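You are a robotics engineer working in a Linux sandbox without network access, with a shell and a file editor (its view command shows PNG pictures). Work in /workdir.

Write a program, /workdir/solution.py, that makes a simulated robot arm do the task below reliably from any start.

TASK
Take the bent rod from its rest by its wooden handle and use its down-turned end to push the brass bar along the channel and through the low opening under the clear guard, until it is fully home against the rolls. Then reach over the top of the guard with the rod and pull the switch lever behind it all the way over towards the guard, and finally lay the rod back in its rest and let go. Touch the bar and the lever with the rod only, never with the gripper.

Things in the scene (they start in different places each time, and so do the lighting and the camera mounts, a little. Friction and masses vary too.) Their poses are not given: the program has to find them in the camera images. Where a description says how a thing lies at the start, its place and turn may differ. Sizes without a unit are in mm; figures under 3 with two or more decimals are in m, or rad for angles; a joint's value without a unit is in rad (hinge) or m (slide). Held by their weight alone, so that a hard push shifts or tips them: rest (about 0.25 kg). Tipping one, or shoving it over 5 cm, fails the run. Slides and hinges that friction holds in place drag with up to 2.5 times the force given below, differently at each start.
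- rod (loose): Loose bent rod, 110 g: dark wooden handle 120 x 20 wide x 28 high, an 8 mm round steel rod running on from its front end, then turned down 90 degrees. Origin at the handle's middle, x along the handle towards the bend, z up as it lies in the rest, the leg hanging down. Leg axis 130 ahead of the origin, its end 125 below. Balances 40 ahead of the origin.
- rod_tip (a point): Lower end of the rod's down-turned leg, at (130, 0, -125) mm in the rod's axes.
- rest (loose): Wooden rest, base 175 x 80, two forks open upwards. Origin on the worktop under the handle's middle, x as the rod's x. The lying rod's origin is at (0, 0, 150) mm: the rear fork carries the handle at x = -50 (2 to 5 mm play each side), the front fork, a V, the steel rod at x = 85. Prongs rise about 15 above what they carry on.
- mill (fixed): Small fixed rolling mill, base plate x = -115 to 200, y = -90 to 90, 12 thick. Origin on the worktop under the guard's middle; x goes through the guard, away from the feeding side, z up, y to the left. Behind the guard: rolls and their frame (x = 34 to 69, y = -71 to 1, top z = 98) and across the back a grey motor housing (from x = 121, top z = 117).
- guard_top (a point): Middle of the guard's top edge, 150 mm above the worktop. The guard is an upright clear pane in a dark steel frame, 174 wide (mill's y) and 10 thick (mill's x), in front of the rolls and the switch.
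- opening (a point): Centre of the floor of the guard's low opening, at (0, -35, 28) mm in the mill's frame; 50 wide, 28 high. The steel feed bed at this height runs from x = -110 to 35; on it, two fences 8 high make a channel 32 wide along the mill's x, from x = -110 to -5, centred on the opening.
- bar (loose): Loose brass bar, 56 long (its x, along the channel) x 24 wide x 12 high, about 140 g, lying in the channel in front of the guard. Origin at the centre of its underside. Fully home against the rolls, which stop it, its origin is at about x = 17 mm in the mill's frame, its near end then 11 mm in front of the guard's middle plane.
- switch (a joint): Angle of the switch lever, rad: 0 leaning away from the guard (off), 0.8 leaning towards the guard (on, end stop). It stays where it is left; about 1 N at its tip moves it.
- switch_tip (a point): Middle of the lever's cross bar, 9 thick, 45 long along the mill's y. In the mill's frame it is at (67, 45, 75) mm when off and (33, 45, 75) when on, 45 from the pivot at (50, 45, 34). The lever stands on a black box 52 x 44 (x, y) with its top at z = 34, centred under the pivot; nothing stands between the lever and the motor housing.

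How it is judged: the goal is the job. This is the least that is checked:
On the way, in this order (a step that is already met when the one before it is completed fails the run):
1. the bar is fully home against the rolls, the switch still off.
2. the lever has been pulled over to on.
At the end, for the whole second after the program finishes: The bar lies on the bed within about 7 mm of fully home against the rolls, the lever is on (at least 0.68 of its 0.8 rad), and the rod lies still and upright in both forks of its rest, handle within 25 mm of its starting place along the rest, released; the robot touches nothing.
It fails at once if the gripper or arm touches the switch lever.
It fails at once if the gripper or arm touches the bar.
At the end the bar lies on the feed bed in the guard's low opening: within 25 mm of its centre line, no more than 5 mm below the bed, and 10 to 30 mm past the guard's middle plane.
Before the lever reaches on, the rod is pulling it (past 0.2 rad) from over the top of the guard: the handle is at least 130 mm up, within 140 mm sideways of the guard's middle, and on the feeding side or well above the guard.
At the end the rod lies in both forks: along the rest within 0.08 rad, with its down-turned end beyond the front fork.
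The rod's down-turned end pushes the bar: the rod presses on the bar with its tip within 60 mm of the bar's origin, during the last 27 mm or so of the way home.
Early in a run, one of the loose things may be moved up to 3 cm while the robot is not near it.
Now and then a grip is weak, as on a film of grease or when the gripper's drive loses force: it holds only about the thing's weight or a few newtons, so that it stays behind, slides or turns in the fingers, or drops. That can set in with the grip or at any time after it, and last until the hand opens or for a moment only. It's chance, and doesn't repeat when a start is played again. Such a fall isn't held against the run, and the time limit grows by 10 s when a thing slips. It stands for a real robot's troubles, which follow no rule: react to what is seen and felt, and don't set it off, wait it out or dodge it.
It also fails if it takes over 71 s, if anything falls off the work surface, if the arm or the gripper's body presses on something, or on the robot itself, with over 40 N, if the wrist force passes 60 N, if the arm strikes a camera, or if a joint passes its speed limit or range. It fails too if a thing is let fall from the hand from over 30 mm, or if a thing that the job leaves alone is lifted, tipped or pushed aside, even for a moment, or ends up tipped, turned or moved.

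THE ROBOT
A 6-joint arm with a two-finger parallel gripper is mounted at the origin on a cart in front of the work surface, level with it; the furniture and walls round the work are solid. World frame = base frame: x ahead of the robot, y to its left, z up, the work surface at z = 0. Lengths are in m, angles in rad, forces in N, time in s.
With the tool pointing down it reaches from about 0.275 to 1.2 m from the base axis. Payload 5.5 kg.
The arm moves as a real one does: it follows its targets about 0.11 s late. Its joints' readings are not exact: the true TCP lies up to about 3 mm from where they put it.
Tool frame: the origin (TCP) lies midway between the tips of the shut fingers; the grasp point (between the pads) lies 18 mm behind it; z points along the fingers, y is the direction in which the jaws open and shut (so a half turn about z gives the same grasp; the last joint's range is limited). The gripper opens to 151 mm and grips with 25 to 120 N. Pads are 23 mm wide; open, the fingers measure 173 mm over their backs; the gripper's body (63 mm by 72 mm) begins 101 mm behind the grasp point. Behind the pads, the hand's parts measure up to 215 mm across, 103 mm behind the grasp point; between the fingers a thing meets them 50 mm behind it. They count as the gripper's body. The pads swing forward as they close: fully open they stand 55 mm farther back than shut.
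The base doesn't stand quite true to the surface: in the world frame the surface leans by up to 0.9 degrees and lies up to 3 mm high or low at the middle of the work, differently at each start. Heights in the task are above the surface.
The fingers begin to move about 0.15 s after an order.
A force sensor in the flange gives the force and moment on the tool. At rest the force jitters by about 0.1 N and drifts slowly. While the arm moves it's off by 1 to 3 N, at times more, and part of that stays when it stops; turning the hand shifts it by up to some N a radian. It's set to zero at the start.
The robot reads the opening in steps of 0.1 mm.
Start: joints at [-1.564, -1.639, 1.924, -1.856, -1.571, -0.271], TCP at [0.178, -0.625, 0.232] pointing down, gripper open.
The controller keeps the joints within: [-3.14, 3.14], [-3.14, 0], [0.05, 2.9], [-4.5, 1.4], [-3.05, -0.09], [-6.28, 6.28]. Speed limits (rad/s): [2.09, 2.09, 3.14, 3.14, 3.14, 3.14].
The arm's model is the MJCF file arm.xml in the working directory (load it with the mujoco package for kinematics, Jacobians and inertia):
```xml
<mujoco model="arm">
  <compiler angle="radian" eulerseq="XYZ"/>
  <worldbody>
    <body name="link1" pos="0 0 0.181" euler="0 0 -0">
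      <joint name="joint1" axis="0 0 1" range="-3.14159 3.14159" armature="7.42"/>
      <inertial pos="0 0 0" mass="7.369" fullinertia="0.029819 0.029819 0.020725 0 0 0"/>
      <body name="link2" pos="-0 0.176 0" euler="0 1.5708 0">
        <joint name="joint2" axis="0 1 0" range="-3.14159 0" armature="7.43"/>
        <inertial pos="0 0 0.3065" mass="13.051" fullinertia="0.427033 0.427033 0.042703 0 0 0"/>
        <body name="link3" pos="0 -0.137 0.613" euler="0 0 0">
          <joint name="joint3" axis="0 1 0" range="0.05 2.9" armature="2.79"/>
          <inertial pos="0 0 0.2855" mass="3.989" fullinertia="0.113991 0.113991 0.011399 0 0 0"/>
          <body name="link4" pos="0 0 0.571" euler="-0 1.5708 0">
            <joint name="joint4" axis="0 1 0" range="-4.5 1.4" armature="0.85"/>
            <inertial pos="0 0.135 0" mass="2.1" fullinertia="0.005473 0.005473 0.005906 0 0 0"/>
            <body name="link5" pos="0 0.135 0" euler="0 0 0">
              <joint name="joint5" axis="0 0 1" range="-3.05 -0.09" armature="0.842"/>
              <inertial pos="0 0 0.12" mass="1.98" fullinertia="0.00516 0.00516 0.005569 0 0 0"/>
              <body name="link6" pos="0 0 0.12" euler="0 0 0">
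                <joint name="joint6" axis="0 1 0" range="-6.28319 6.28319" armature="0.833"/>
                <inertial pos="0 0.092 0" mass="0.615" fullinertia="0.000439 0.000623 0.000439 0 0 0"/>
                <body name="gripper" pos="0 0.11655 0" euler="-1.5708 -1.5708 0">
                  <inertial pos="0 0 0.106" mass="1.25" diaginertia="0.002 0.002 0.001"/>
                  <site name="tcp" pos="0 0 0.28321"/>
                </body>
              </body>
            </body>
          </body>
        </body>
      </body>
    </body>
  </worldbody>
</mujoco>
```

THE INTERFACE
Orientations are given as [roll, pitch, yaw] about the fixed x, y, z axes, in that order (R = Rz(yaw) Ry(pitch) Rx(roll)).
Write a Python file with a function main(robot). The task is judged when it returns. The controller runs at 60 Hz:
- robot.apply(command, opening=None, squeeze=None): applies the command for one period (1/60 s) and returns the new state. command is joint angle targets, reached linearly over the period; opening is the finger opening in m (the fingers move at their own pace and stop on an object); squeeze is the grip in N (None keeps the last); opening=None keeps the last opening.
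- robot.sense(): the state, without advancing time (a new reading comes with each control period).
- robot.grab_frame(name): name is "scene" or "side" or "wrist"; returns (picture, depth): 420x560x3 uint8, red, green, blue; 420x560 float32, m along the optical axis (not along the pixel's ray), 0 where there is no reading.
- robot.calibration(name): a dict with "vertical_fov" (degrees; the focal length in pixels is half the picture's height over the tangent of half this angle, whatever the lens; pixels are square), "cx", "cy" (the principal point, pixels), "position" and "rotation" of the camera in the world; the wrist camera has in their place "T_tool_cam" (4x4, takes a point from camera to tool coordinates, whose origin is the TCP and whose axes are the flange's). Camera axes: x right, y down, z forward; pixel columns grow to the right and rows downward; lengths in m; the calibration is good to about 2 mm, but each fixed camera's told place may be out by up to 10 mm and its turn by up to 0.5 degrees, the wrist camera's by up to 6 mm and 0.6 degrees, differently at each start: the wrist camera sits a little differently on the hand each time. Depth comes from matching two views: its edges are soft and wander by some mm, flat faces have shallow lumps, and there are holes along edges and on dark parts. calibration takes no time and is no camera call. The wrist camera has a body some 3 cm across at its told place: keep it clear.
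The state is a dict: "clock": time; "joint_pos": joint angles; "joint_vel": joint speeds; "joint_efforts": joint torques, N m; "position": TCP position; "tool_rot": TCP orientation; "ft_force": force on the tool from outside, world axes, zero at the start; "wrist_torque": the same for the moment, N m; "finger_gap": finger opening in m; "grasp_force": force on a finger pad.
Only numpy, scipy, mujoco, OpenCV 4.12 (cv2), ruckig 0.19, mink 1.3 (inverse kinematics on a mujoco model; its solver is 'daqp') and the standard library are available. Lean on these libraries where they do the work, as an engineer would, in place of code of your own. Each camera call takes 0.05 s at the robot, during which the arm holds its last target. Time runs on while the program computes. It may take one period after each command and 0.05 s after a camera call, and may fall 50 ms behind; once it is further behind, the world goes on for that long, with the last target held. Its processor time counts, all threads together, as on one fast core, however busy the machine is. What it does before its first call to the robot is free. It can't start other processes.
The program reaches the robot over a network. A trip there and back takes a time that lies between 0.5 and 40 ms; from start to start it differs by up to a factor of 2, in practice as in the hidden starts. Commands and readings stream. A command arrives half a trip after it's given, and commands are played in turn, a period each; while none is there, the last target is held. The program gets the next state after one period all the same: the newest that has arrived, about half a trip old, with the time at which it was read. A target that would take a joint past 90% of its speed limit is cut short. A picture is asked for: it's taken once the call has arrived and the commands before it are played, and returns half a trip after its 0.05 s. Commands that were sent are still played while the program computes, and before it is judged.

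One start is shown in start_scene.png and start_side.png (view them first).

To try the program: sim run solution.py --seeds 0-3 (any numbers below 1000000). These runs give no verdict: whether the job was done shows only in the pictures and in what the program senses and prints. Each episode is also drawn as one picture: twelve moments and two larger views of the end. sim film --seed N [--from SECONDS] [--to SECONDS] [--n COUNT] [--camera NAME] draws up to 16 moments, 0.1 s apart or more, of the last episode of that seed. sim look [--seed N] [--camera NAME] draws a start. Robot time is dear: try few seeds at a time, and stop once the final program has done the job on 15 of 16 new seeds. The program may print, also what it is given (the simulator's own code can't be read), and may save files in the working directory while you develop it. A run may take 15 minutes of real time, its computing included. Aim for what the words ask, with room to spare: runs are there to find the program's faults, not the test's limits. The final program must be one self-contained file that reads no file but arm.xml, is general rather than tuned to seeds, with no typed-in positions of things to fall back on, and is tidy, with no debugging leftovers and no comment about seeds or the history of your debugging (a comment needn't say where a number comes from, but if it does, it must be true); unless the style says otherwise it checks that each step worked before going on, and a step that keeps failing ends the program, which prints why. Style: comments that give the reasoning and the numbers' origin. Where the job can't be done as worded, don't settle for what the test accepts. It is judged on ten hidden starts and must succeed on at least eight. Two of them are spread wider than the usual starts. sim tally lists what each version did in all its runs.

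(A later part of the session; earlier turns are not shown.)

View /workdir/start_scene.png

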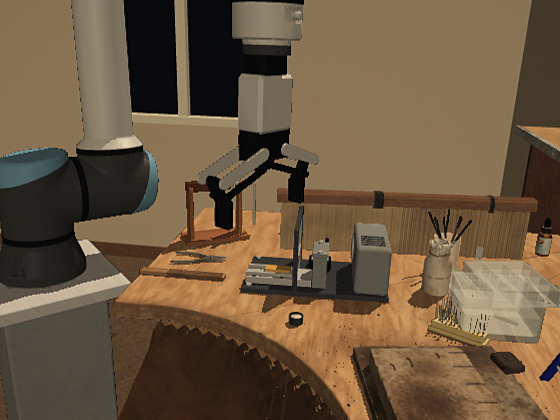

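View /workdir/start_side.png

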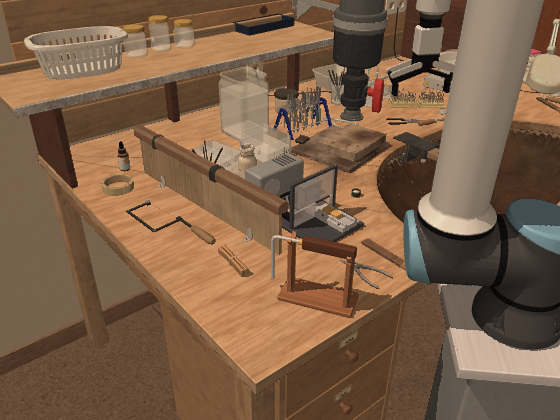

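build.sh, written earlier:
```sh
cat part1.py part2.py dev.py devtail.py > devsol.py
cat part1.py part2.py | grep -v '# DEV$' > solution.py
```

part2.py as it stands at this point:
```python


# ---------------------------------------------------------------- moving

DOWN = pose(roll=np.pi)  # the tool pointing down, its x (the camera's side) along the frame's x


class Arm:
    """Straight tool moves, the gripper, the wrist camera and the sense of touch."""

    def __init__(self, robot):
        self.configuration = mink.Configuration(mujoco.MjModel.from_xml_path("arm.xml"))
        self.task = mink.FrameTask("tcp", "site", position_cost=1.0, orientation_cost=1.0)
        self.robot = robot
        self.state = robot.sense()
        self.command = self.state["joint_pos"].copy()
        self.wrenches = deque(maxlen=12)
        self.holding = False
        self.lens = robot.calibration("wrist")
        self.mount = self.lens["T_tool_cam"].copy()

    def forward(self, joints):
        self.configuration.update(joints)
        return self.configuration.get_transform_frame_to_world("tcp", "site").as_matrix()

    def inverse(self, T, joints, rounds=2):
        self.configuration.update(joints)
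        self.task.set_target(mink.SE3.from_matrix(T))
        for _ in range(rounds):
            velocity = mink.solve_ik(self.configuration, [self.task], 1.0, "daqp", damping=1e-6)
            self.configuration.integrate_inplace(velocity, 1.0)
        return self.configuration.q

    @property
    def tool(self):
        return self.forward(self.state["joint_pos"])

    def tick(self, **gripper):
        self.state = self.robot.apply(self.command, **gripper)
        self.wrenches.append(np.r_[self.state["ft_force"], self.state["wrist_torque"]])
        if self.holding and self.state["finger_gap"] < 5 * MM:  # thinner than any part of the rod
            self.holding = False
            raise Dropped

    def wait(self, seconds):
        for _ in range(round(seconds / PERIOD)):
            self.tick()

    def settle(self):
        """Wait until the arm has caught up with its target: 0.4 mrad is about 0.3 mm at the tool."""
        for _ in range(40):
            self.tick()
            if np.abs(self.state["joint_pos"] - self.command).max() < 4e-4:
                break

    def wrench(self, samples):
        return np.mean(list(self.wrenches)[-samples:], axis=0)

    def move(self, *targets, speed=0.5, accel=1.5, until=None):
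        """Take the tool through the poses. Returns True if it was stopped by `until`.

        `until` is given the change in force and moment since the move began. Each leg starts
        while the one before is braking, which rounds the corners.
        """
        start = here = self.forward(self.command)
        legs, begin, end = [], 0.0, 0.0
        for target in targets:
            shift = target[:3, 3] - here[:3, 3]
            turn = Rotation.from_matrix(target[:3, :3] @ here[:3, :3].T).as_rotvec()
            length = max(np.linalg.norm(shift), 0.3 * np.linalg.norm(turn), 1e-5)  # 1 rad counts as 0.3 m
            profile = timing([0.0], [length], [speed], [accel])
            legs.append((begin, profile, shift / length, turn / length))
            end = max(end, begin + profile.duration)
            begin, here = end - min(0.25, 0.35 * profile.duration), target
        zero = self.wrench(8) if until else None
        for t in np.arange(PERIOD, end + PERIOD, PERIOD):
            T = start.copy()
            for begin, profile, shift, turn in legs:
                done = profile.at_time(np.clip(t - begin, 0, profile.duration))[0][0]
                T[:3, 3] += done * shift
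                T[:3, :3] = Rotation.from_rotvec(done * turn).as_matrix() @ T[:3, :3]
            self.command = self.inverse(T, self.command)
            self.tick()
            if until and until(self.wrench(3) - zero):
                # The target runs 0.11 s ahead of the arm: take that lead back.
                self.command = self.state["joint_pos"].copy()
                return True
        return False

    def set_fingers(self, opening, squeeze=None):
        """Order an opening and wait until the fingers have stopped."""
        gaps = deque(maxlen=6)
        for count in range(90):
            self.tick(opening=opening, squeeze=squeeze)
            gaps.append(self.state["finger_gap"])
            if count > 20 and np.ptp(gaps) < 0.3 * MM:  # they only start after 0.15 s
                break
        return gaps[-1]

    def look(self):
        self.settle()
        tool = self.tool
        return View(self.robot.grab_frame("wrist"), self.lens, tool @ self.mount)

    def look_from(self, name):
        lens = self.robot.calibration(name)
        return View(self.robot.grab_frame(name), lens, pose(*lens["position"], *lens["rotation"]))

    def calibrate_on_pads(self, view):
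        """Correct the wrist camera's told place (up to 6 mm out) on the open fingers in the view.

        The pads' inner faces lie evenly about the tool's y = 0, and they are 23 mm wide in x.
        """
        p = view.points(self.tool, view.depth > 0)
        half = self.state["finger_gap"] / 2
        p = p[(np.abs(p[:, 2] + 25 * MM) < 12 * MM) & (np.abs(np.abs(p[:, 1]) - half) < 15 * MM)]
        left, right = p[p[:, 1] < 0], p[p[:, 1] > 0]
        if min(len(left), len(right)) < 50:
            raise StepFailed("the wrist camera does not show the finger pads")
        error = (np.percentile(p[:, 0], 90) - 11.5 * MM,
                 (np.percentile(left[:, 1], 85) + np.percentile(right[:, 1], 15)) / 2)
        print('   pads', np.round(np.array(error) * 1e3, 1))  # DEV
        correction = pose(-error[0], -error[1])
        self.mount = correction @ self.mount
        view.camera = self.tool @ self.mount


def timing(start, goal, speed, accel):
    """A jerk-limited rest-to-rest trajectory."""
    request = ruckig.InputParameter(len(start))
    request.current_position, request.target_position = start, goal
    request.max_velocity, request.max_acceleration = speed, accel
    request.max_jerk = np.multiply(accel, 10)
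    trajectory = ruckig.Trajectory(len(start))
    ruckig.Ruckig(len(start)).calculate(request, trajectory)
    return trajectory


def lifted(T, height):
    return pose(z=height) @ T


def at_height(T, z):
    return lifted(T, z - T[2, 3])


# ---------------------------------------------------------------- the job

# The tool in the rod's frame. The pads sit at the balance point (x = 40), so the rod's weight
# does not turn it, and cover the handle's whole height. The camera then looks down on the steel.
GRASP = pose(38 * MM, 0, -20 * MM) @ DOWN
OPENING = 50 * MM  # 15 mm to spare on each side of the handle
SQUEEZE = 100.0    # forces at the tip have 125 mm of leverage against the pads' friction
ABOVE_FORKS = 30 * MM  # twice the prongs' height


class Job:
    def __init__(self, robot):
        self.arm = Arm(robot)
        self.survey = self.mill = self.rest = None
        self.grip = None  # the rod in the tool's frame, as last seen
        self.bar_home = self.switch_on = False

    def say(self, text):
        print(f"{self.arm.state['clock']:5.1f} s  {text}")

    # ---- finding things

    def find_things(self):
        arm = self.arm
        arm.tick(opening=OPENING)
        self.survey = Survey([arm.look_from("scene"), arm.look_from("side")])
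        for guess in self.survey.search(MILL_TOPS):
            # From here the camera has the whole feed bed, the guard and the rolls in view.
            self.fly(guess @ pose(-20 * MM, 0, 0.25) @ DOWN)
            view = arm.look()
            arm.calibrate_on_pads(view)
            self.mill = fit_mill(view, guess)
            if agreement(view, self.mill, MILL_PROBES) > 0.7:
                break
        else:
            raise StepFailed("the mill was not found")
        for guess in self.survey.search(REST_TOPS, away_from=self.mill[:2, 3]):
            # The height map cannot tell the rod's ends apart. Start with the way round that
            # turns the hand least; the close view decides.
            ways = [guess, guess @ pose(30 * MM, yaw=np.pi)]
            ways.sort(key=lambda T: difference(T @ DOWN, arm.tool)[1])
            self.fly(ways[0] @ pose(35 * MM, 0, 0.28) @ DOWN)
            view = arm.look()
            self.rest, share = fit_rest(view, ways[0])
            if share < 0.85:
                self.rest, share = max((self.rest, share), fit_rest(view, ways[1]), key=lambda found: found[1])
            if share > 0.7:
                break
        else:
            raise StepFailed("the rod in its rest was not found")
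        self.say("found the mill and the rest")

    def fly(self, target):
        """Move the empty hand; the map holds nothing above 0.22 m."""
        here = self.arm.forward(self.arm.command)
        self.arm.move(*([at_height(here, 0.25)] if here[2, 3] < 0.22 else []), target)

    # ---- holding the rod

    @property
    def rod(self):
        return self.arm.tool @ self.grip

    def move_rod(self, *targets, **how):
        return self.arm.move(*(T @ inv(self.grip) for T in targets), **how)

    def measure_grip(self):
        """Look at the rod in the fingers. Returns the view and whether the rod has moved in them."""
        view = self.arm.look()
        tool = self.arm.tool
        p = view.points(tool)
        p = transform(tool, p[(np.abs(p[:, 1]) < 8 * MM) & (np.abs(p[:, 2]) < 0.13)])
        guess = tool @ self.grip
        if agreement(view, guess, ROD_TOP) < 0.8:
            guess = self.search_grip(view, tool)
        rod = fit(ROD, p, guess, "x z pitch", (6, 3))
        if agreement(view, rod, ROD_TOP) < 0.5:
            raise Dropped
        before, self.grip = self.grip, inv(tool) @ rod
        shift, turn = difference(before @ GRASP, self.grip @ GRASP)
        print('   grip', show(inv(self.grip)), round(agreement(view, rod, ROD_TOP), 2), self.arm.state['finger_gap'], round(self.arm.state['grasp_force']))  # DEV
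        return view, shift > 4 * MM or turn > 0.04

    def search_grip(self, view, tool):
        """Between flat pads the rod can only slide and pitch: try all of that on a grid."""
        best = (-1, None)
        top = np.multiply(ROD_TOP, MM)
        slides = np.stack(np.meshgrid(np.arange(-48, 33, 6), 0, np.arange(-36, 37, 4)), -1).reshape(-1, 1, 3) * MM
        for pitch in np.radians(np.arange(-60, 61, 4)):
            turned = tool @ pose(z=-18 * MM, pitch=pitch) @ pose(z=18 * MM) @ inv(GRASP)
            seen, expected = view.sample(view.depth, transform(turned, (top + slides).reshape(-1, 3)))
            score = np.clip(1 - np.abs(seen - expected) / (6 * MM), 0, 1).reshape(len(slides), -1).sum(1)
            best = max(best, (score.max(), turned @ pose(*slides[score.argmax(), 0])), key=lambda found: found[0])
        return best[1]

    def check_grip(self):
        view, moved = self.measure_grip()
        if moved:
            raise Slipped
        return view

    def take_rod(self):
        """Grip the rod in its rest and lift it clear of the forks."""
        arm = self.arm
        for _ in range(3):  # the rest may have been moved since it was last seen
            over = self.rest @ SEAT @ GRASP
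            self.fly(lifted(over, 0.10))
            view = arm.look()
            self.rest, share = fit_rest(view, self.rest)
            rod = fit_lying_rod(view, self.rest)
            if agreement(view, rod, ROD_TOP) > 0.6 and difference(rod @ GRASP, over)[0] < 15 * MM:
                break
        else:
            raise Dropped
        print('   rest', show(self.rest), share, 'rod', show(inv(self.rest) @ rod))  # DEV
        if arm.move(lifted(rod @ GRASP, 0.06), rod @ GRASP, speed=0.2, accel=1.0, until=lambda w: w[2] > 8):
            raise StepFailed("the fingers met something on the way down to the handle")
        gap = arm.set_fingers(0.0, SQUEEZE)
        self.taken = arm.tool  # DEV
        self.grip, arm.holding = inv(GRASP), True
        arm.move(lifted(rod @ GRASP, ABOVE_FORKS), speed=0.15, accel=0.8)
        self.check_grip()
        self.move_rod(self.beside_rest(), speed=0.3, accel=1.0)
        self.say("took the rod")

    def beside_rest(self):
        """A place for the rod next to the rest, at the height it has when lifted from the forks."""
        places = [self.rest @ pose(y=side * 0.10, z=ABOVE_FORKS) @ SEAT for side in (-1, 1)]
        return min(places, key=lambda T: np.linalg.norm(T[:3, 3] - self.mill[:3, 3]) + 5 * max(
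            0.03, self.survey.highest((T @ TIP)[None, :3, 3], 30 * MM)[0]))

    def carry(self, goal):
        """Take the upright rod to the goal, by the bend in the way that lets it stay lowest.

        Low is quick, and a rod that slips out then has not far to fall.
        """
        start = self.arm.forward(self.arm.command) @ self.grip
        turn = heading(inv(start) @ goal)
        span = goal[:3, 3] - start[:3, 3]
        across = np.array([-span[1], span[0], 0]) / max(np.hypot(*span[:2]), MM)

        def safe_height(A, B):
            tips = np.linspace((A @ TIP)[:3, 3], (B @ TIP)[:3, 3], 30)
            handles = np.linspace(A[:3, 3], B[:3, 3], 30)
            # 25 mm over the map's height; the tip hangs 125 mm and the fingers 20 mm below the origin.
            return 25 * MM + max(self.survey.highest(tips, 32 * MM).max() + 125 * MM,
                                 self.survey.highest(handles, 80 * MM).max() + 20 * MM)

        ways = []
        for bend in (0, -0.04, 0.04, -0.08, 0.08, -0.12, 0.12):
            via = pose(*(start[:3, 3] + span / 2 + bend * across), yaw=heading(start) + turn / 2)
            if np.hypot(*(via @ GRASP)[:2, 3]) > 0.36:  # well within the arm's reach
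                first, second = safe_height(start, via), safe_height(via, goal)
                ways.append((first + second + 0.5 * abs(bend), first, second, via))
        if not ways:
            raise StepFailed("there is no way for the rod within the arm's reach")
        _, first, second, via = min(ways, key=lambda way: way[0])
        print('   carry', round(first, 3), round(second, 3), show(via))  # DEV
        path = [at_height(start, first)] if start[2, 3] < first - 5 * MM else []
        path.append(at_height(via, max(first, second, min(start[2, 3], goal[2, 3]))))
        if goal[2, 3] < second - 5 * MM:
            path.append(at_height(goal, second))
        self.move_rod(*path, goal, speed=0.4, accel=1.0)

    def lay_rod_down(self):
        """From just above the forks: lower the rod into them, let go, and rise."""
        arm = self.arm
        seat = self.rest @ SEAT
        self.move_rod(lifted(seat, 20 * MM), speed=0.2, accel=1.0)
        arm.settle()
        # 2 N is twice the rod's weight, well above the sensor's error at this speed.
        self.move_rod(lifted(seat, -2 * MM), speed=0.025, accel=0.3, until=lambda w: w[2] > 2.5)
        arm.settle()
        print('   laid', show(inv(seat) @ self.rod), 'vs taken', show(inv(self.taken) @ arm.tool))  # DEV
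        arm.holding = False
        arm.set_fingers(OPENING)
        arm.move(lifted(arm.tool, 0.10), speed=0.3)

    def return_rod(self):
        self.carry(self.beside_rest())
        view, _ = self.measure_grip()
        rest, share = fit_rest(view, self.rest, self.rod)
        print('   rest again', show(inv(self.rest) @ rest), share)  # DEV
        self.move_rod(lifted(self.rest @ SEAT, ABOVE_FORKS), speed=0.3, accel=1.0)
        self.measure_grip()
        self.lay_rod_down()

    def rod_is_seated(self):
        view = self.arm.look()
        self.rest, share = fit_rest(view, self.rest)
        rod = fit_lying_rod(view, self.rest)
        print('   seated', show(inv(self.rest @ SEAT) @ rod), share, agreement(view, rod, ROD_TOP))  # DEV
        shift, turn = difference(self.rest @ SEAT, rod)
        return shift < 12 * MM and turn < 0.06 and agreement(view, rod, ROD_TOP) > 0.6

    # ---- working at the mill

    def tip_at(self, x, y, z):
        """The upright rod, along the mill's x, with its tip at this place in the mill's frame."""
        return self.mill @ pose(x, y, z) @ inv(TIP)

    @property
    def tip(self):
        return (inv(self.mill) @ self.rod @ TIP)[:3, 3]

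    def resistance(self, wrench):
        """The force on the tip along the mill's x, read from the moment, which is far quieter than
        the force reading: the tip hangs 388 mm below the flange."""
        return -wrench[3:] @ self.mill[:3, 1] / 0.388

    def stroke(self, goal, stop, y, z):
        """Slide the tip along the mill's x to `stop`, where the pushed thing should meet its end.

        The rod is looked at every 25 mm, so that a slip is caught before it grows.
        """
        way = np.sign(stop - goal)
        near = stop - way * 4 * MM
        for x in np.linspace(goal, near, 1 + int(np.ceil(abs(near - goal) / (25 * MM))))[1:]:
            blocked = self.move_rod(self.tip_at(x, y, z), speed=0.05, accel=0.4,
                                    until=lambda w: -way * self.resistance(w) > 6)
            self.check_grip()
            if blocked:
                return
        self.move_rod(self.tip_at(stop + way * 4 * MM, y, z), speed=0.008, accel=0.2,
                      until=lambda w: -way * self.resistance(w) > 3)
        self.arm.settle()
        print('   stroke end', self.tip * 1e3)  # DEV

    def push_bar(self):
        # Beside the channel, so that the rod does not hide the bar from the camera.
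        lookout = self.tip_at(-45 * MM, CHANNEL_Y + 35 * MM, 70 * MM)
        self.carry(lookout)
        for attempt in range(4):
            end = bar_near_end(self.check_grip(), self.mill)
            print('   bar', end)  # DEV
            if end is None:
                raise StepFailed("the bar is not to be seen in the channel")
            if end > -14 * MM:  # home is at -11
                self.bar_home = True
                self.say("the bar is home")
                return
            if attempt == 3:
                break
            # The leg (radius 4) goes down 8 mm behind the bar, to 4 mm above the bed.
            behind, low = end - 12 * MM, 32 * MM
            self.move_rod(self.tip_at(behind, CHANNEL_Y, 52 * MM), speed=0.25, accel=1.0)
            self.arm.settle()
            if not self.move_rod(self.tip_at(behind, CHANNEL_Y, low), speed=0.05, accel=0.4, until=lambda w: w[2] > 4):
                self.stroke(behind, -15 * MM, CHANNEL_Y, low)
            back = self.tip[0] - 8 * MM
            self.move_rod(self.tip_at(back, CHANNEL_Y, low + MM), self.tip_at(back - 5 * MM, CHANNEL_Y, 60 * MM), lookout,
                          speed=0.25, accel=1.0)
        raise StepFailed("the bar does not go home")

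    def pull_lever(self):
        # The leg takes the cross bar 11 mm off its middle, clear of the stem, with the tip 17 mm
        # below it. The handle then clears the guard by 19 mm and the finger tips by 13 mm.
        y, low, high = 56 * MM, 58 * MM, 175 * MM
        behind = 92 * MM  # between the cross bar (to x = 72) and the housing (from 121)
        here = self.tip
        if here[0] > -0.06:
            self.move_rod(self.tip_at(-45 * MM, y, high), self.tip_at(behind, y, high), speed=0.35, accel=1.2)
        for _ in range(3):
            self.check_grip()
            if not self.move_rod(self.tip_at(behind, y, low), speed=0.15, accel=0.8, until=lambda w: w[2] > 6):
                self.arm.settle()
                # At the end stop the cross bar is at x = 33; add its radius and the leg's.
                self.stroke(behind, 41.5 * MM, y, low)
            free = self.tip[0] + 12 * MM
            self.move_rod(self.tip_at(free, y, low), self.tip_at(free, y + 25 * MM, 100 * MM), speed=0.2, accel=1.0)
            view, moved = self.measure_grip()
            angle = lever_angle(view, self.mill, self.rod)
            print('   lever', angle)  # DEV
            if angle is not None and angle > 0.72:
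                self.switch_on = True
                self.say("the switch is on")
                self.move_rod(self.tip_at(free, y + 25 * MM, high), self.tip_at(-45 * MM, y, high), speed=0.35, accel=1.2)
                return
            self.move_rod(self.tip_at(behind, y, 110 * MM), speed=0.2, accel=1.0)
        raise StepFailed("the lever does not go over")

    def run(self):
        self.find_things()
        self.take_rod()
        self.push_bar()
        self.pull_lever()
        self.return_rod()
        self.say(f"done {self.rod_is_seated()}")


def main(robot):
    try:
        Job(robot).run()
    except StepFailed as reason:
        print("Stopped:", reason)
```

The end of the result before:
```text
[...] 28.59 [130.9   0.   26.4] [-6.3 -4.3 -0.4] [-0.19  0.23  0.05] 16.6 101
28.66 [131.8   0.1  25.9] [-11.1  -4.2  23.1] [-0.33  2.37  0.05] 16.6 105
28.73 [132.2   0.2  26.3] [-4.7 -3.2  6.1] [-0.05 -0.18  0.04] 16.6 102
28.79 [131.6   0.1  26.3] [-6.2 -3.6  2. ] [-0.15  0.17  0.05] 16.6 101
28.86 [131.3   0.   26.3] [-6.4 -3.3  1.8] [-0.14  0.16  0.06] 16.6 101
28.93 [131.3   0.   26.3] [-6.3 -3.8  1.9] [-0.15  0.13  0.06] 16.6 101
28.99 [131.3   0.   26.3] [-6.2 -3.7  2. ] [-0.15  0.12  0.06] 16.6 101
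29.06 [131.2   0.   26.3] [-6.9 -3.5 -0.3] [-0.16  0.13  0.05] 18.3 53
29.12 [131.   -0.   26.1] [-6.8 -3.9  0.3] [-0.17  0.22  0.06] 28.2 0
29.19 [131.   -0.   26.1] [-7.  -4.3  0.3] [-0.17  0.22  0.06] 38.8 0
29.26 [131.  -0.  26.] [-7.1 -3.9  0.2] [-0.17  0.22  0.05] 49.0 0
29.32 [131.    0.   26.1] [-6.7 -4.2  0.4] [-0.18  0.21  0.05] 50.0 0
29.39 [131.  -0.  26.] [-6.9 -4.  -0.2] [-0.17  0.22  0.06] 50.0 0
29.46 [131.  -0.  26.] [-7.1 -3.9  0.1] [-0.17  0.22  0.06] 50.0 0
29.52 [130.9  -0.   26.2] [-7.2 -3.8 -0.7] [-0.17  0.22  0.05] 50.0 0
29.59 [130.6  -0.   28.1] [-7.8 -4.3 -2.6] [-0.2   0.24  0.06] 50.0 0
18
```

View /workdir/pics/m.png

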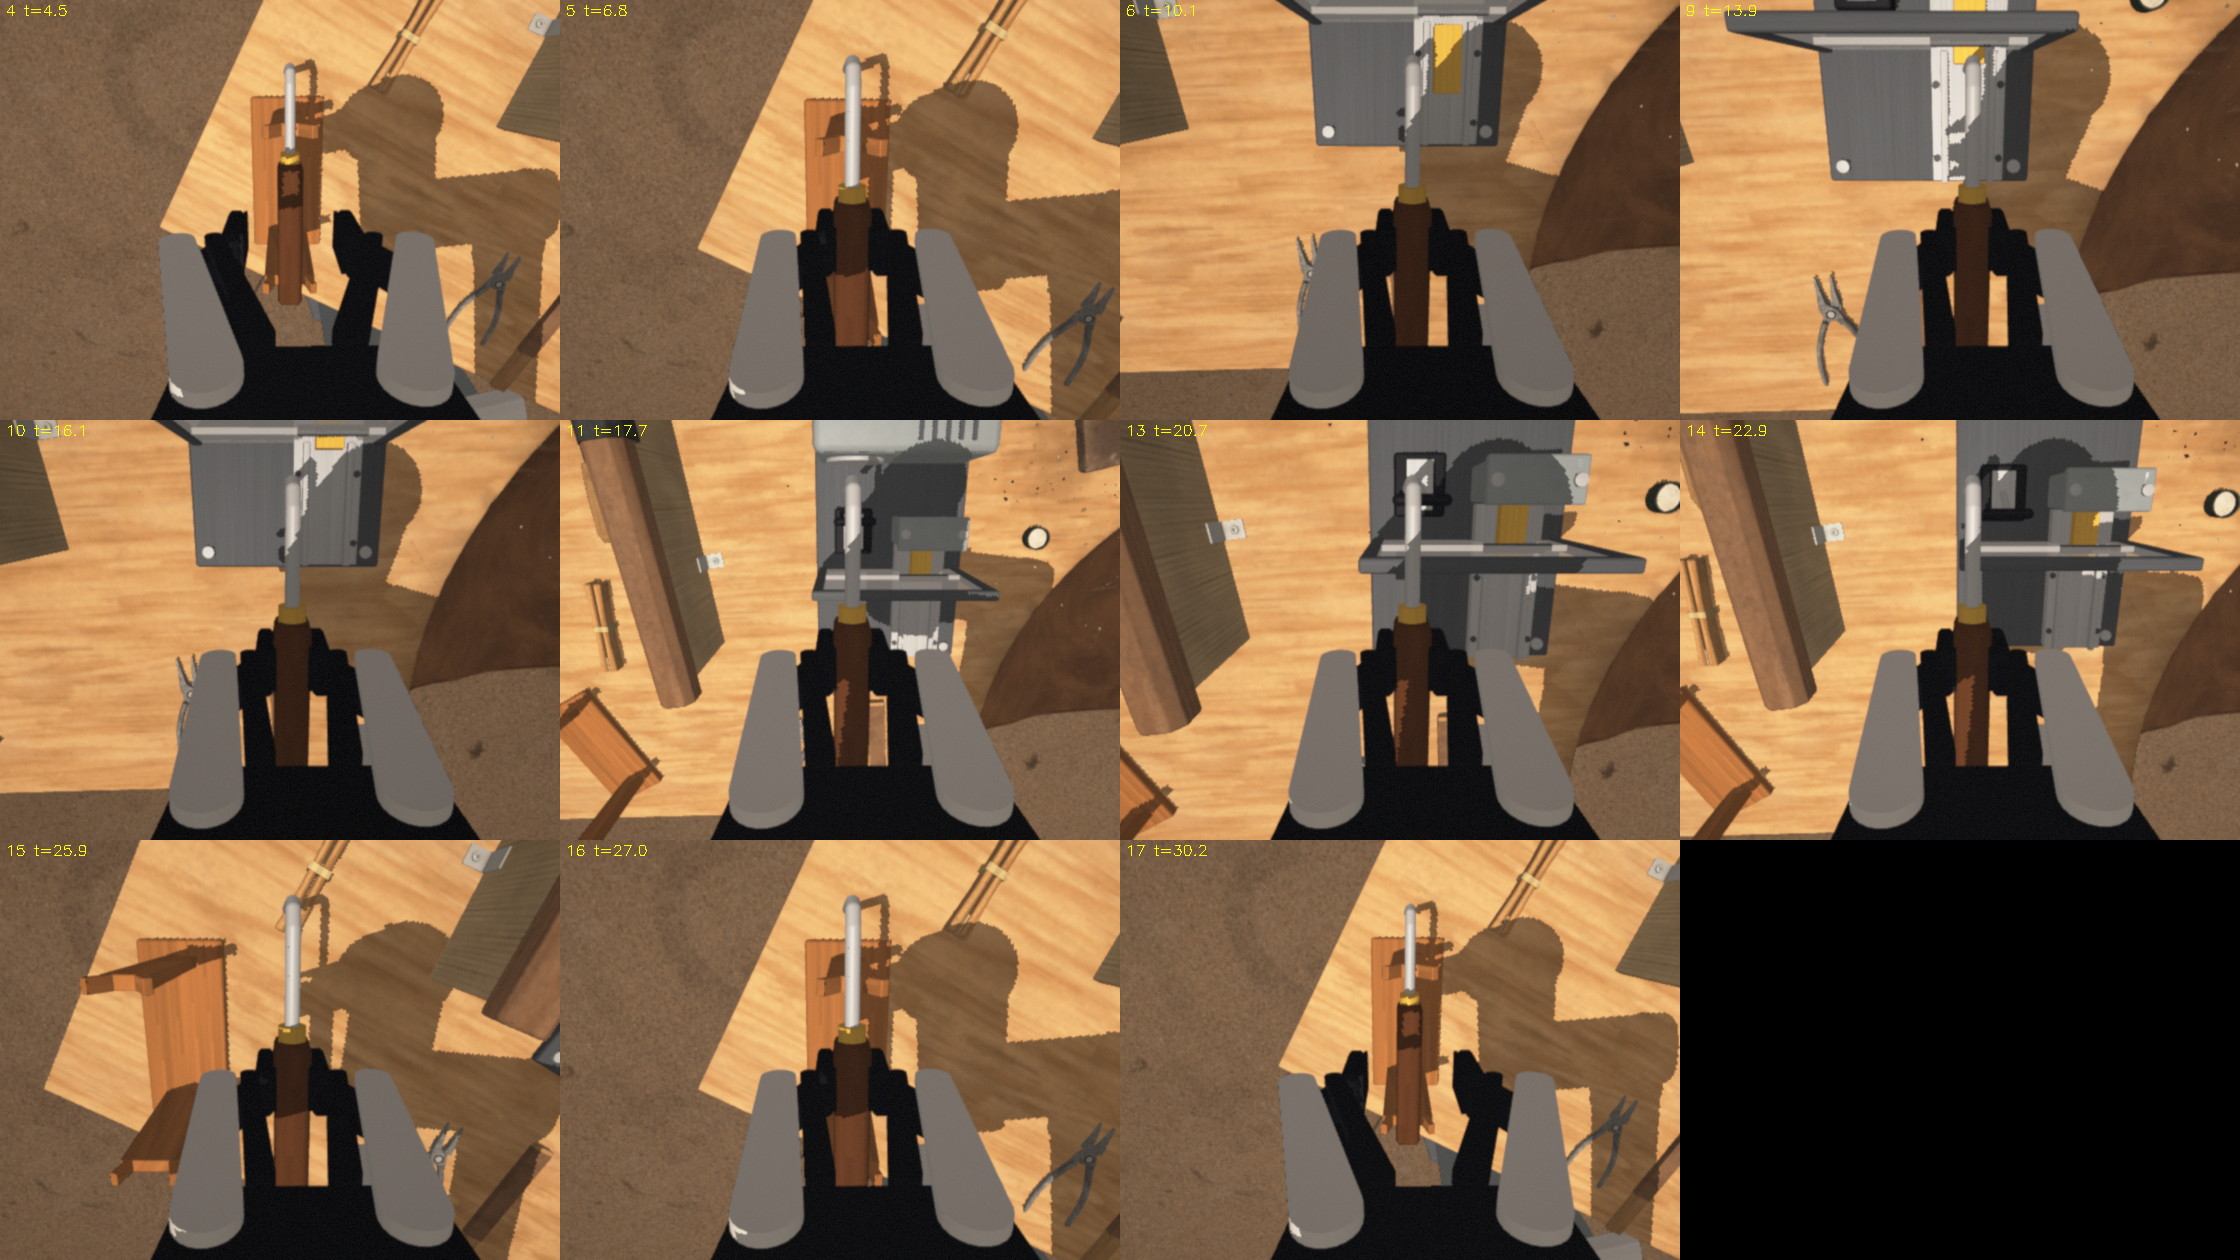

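```bash
cd /workdir; python - <<'E'
s=open('part2.py').read()
s=s.replace('''        self.move_rod(lifted(seat, 20 * MM), speed=0.2, accel=1.0)
        arm.settle()
        # 2 N is twice the rod's weight, well above the sensor's error at this speed.
        self.move_rod(lifted(seat, -2 * MM), speed=0.025, accel=0.3, until=lambda w: w[2] > 2.5)
''','''        # 2.5 N is over twice the rod's weight, and above the sensor's error at these speeds.
        # Arm and forks are stiff (about 20 N per mm), so the last 3 mm are taken at a crawl.
        if not self.move_rod(lifted(seat, 3 * MM), speed=0.04, accel=0.3, until=lambda w: w[2] > 2.5):
            arm.settle()
            self.move_rod(lifted(seat, -2 * MM), speed=0.006, accel=0.2, until=lambda w: w[2] > 1.5)
''')
s=s.replace('''        self.carry(lookout)
''','''        self.carry(self.tip_at(-85 * MM, 0, 75 * MM), lookout)
''').replace("def carry(self, goal):","def carry(self, goal, *onward):").replace("self.move_rod(*path, goal, speed=0.4, accel=1.0)","self.move_rod(*path, goal, *onward, speed=0.4, accel=1.0)")
s=s.replace('''        if here[0] > -0.06:
            self.move_rod(self.tip_at(-45 * MM, y, high), self.tip_at(behind, y, high), speed=0.35, accel=1.2)
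''','''        over = self.tip_at(-45 * MM, y, high), self.tip_at(behind, y, high)
        if np.hypot(*here[:2]) < 0.1:
            self.move_rod(*over, speed=0.35, accel=1.2)
        else:
            self.carry(self.tip_at(-85 * MM, y, 0.12), *over)
''')
a=s.index("    def run(self):");b=s.index("def main")
s=s[:a]+'''    def run(self):
        self.find_things()
        for _ in range(4):
            try:
                self.take_rod()
                if not self.bar_home:
                    self.push_bar()
                if not self.switch_on:
                    self.pull_lever()
                self.return_rod()
                self.say(f"done {self.rod_is_seated()}")
                return
            except Slipped:
                self.say("slipped")
                if difference(self.rod, self.rest @ SEAT)[0] < 0.04:
                    self.lay_rod_down()
                else:
                    self.arm.move(lifted(self.arm.tool, 0.03), speed=0.1, accel=0.4)
                    self.measure_grip()
                    self.return_rod()
            except Dropped:
                self.say("dropped")
                self.arm.holding = False
                self.arm.set_fingers(OPENING)
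                self.arm.move(at_height(self.arm.tool, 0.35))
                self.arm.look(); self.arm.look_from('scene'); self.arm.look_from('side')
                if difference(self.arm.tool, at_height(self.rest @ GRASP, .35))[0] > 0.04:
                    return


'''+s[b:]
open('part2.py','w').write(s)
E
sh build.sh; sim run devsol.py --seeds 1-6 > out.txt; grep -v -e 'match 0.[0-4]' out.txt | awk '/grip/{if($0~/\[ 3[789]\.. +-?0\. +-(18|19|20|21)\./)next}1'
```

```text
seed 1: ran (31.63 s, 0.83 s of it while the program computed)
  peaks (forces smoothed over 0.04 s; joint_speed as a share of its limit): {'wrist_N': 8.79, 'joint_speed': 0.45}
  printed:
       match 0.88 [ 0.492 -0.356] -0.7
       pads [-2.7 -2.3]
       match 0.95 [0.532 0.028] -3.14
       match 0.71 [ 0.588 -0.204] -0.7
       match 0.69 [ 0.988 -0.54 ] 2.44
      3.5 s  found the mill and the rest
       rest [506.7  25.4  -0.   -0.3   0.8  -0.6] 0.999137187230371 rod [  0.1  -0.4 150.5   0.    0.2  -0.1]
      7.5 s  took the rod
       carry 0.161 0.189 [366.4 -84.7 191.5   0.    0.  -19.3]
       bar -0.069
       stroke end [-13.409 -34.885  31.606]
       bar -0.0115
     15.6 s  the bar is home
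       stroke end [38.532 55.956 58.336]
       lever 0.8160554876932485
     22.9 s  the switch is on
       carry 0.271 0.16 [361.6 -56.2 241.    0.    0.  -19.3]
       rest again [ 0.8 -0.8 -0.1 -0.   0.  -0.1] 0.991522002422285
       laid [ 0.  -0.   0.5 -0.  -0.   0. ] vs taken [-1.  -0.6 -0.1  0.   0.1 -0.1]
       seated [-0.  -0.4  0.4  0.   0.2  0.1] 0.9994343891402715 1.0
     30.1 s  done True
    log 274.6253
seed 2: ran (32.41 s, 0.93 s of it while the program computed)
  peaks (forces smoothed over 0.04 s; joint_speed as a share of its limit): {'wrist_N': 7.89, 'joint_speed': 0.46}
  printed:
       match 0.77 [ 0.468 -0.332] -0.7
       pads [-4.7  2.6]
       match 0.96 [0.588 0.076] 2.97
      3.6 s  found the mill and the rest
       rest [554.   63.5   1.1   0.   -0.1 -15.3] 0.9398246144541881 rod [ -6.2  -1.9 149.9   0.    0.1   2.1]
      7.6 s  took the rod
       carry 0.163 0.19 [379.6 -39.1 189.3   0.    0.  -31.3]
       bar -0.0665
       stroke end [-14.265 -34.978  31.66 ]
       bar -0.0125
     15.7 s  the bar is home
       stroke end [37.959 55.978 58.259]
       lever 0.8447657553209005
     23.7 s  the switch is on
       carry 0.287 0.163 [403.3 -43.6 239.2   0.    0.  -31.3]
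       rest again [ 4.5 -3.7 -1.  -0.   0.1  2.4] 0.745673438675696
       laid [-0.  -0.  -0.2 -0.   0.   0. ] vs taken [ 6.1 -0.2 -0.1 -0.   0.1  2.1]
       seated [ 0.1 -1.2 -0.1  0.   0.1  1.4] 0.9725986148750376 1.0
     30.8 s  done True
    log 274.6253
seed 3: ran (32.45 s, 0.93 s of it while the program computed)
  peaks (forces smoothed over 0.04 s; joint_speed as a share of its limit): {'wrist_N': 9.8, 'joint_speed': 0.44}
  printed:
       match 0.86 [ 0.476 -0.388] -0.7
       pads [-0.3  1.8]
       match 0.93 [ 0.58  -0.004] -3.14
       match 0.71 [ 0.98  -0.532] 2.44
      3.5 s  found the mill and the rest
       rest [546.4  -0.4   1.    0.2  -0.7  -0.2] 0.9979591836734694 rod [ -0.4   0.7 149.9  -0.    0.1  -1.4]
      7.5 s  took the rod
       carry 0.204 0.182 [367.5 -71.2 188.8   0.    0.  -21.1]
       bar -0.07100000000000001
       stroke end [-12.841 -34.881  31.623]
       bar -0.0115
     16.1 s  the bar is home
       stroke end [38.669 55.961 58.326]
       lever 0.843969655351104
     23.4 s  the switch is on
       carry 0.168 0.206 [389.3 -72.  239.2   0.    0.  -21.1]
       rest again [ 0.4  0.9 -0.1 -0.   0.1 -1.8] 0.9972413793103448
       laid [-0.   0.  -0.3  0.   0.   0. ] vs taken [-0.8 -0.4 -0.1  0.  -0.  -1.4]
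       seated [-0.4 -1.4 -0.1  0.   0.2  1.5] 0.9976696766676376 1.0
     30.9 s  done True
    log 274.6253
seed 4: ran (32.92 s, 0.94 s of it while the program computed)
  peaks (forces smoothed over 0.04 s; joint_speed as a share of its limit): {'wrist_N': 8.48, 'joint_speed': 0.41}
  printed:
       match 0.86 [ 0.5   -0.364] -0.87
       pads [0.1 1.7]
       match 0.86 [ 0.492 -0.084] -3.14
       match 0.61 [ 0.62  -0.236] 2.44
       match 0.54 [ 0.996 -0.54 ] 2.62
      3.4 s  found the mill and the rest
       rest [462.2 -89.3  -1.4  -0.4   0.7  -2.2] 0.9807305148116192 rod [  0.6  -0.8 150.1   0.    0.2  -0.3]
      7.4 s  took the rod
       carry 0.31 0.207 [377.7 -80.8 188.9   0.    0.  -24.4]
       bar -0.0655
       stroke end [-14.128 -34.932  31.588]
       bar -0.011
     16.2 s  the bar is home
       stroke end [38.318 55.945 58.489]
       lever 0.8076207944770211
     23.8 s  the switch is on
       carry 0.312 0.207 [ 487.5 -101.1  238.5    0.     0.   -24.4]
       rest again [ 0.9 -0.9  0.3 -0.  -0.1  0.3] 0.9955919395465995
       laid [-0.  0. -0.  0.  0.  0.] vs taken [-1.1 -1.3 -0.1  0.   0.  -0.3]
       seated [-0.6  0.6  0.2  0.   0.2  0.5] 0.9956242707117853 1.0
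     31.3 s  done True
    log 274.6253
seed 5: ran (34.44 s, 0.85 s of it while the program computed)
  peaks (forces smoothed over 0.04 s; joint_speed as a share of its limit): {'wrist_N': 7.76, 'joint_speed': 0.41}
  printed:
       match 0.84 [ 0.5   -0.364] -0.7
       pads [3.5 3. ]
       match 0.88 [ 0.468 -0.044] -0.17
       match 0.65 [ 0.588 -0.204] -0.7
      3.4 s  found the mill and the rest
       rest [478.1 -48.4  -1.8   0.3   0.1 -11.6] 0.998314606741573 rod [ -0.2  -1.5 149.8   0.   -0.    0.9]
      7.5 s  took the rod
       carry 0.316 0.208 [393.1 -63.7 187.4   0.    0.  -28.4]
       bar -0.07200000000000001
       stroke end [-13.508 -34.946  31.622]
       bar -0.012
     16.7 s  the bar is home
       stroke end [38.084 55.972 58.332]
       lever 0.8492636721284019
     25.0 s  the switch is on
       carry 0.313 0.211 [500.8 -88.4 237.5   0.    0.  -28.4]
       rest again [-1.4  0.1  0.5  0.  -0.1  1.2] 0.9839391377852916
       laid [ 0.  -0.  -0.5 -0.  -0.   0. ] vs taken [-0.5 -1.1 -0.1  0.   0.1  0.9]
       seated [-0.4  0.8 -0.2 -0.   0.1 -1. ] 0.9944703143189756 1.0
     32.9 s  done True
    log 274.6253
seed 6: ran (32.5 s, 0.88 s of it while the program computed)
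  peaks (forces smoothed over 0.04 s; joint_speed as a share of its limit): {'wrist_N': 10.21, 'joint_speed': 0.47}
  printed:
       match 0.93 [ 0.436 -0.388] -0.7
       pads [-0.2  3.2]
       match 0.88 [ 0.492 -0.02 ] -3.14
       match 0.64 [ 0.588 -0.196] -0.7
       match 0.62 [ 0.98  -0.524] 2.44
      3.4 s  found the mill and the rest
       rest [471.5 -42.2   9.7   0.1   0.8   8.8] 0.9896388395500296 rod [ -0.1  -1.9 149.2  -0.   -0.1   0.3]
      7.3 s  took the rod
       carry 0.314 0.192 [ 389.2 -193.2  200.5    0.     0.   -17.6]
       bar -0.062
       stroke end [-13.473 -34.91   31.626]
       bar -0.012
     15.8 s  the bar is home
       stroke end [38.558 55.962 58.289]
       grip [ 36.9  -0.  -18.6 180.   -0.2   0. ] 0.97 0.015738 101
       lever 0.8235739222757175
     23.1 s  the switch is on
       carry 0.289 0.314 [ 423.8 -187.1  250.1    0.     0.   -17.6]
       rest again [ 1.6 -2.  -0.5 -0.   0.1  0. ] 0.9936775553213909
       laid [-0.   0.  -1.2  0.   0.   0. ] vs taken [-1.2 -2.1 -0.1  0.1  0.1  0.3]
       seated [-0.5  2.3 -0.8 -0.  -0.1 -0.2] 0.9967976710334789 1.0
     31.0 s  done True
    log 274.6253
seed 1 drawn, picture: /workdir/pics/film_9_1.png
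seed 2 drawn, picture: /workdir/pics/film_9_2.png
seed 3 drawn, picture: /workdir/pics/film_9_3.png
seed 4 drawn, picture: /workdir/pics/film_9_4.png
seed 5 drawn, picture: /workdir/pics/film_9_5.png
seed 6 drawn, picture: /workdir/pics/film_9_6.png
6 run
```

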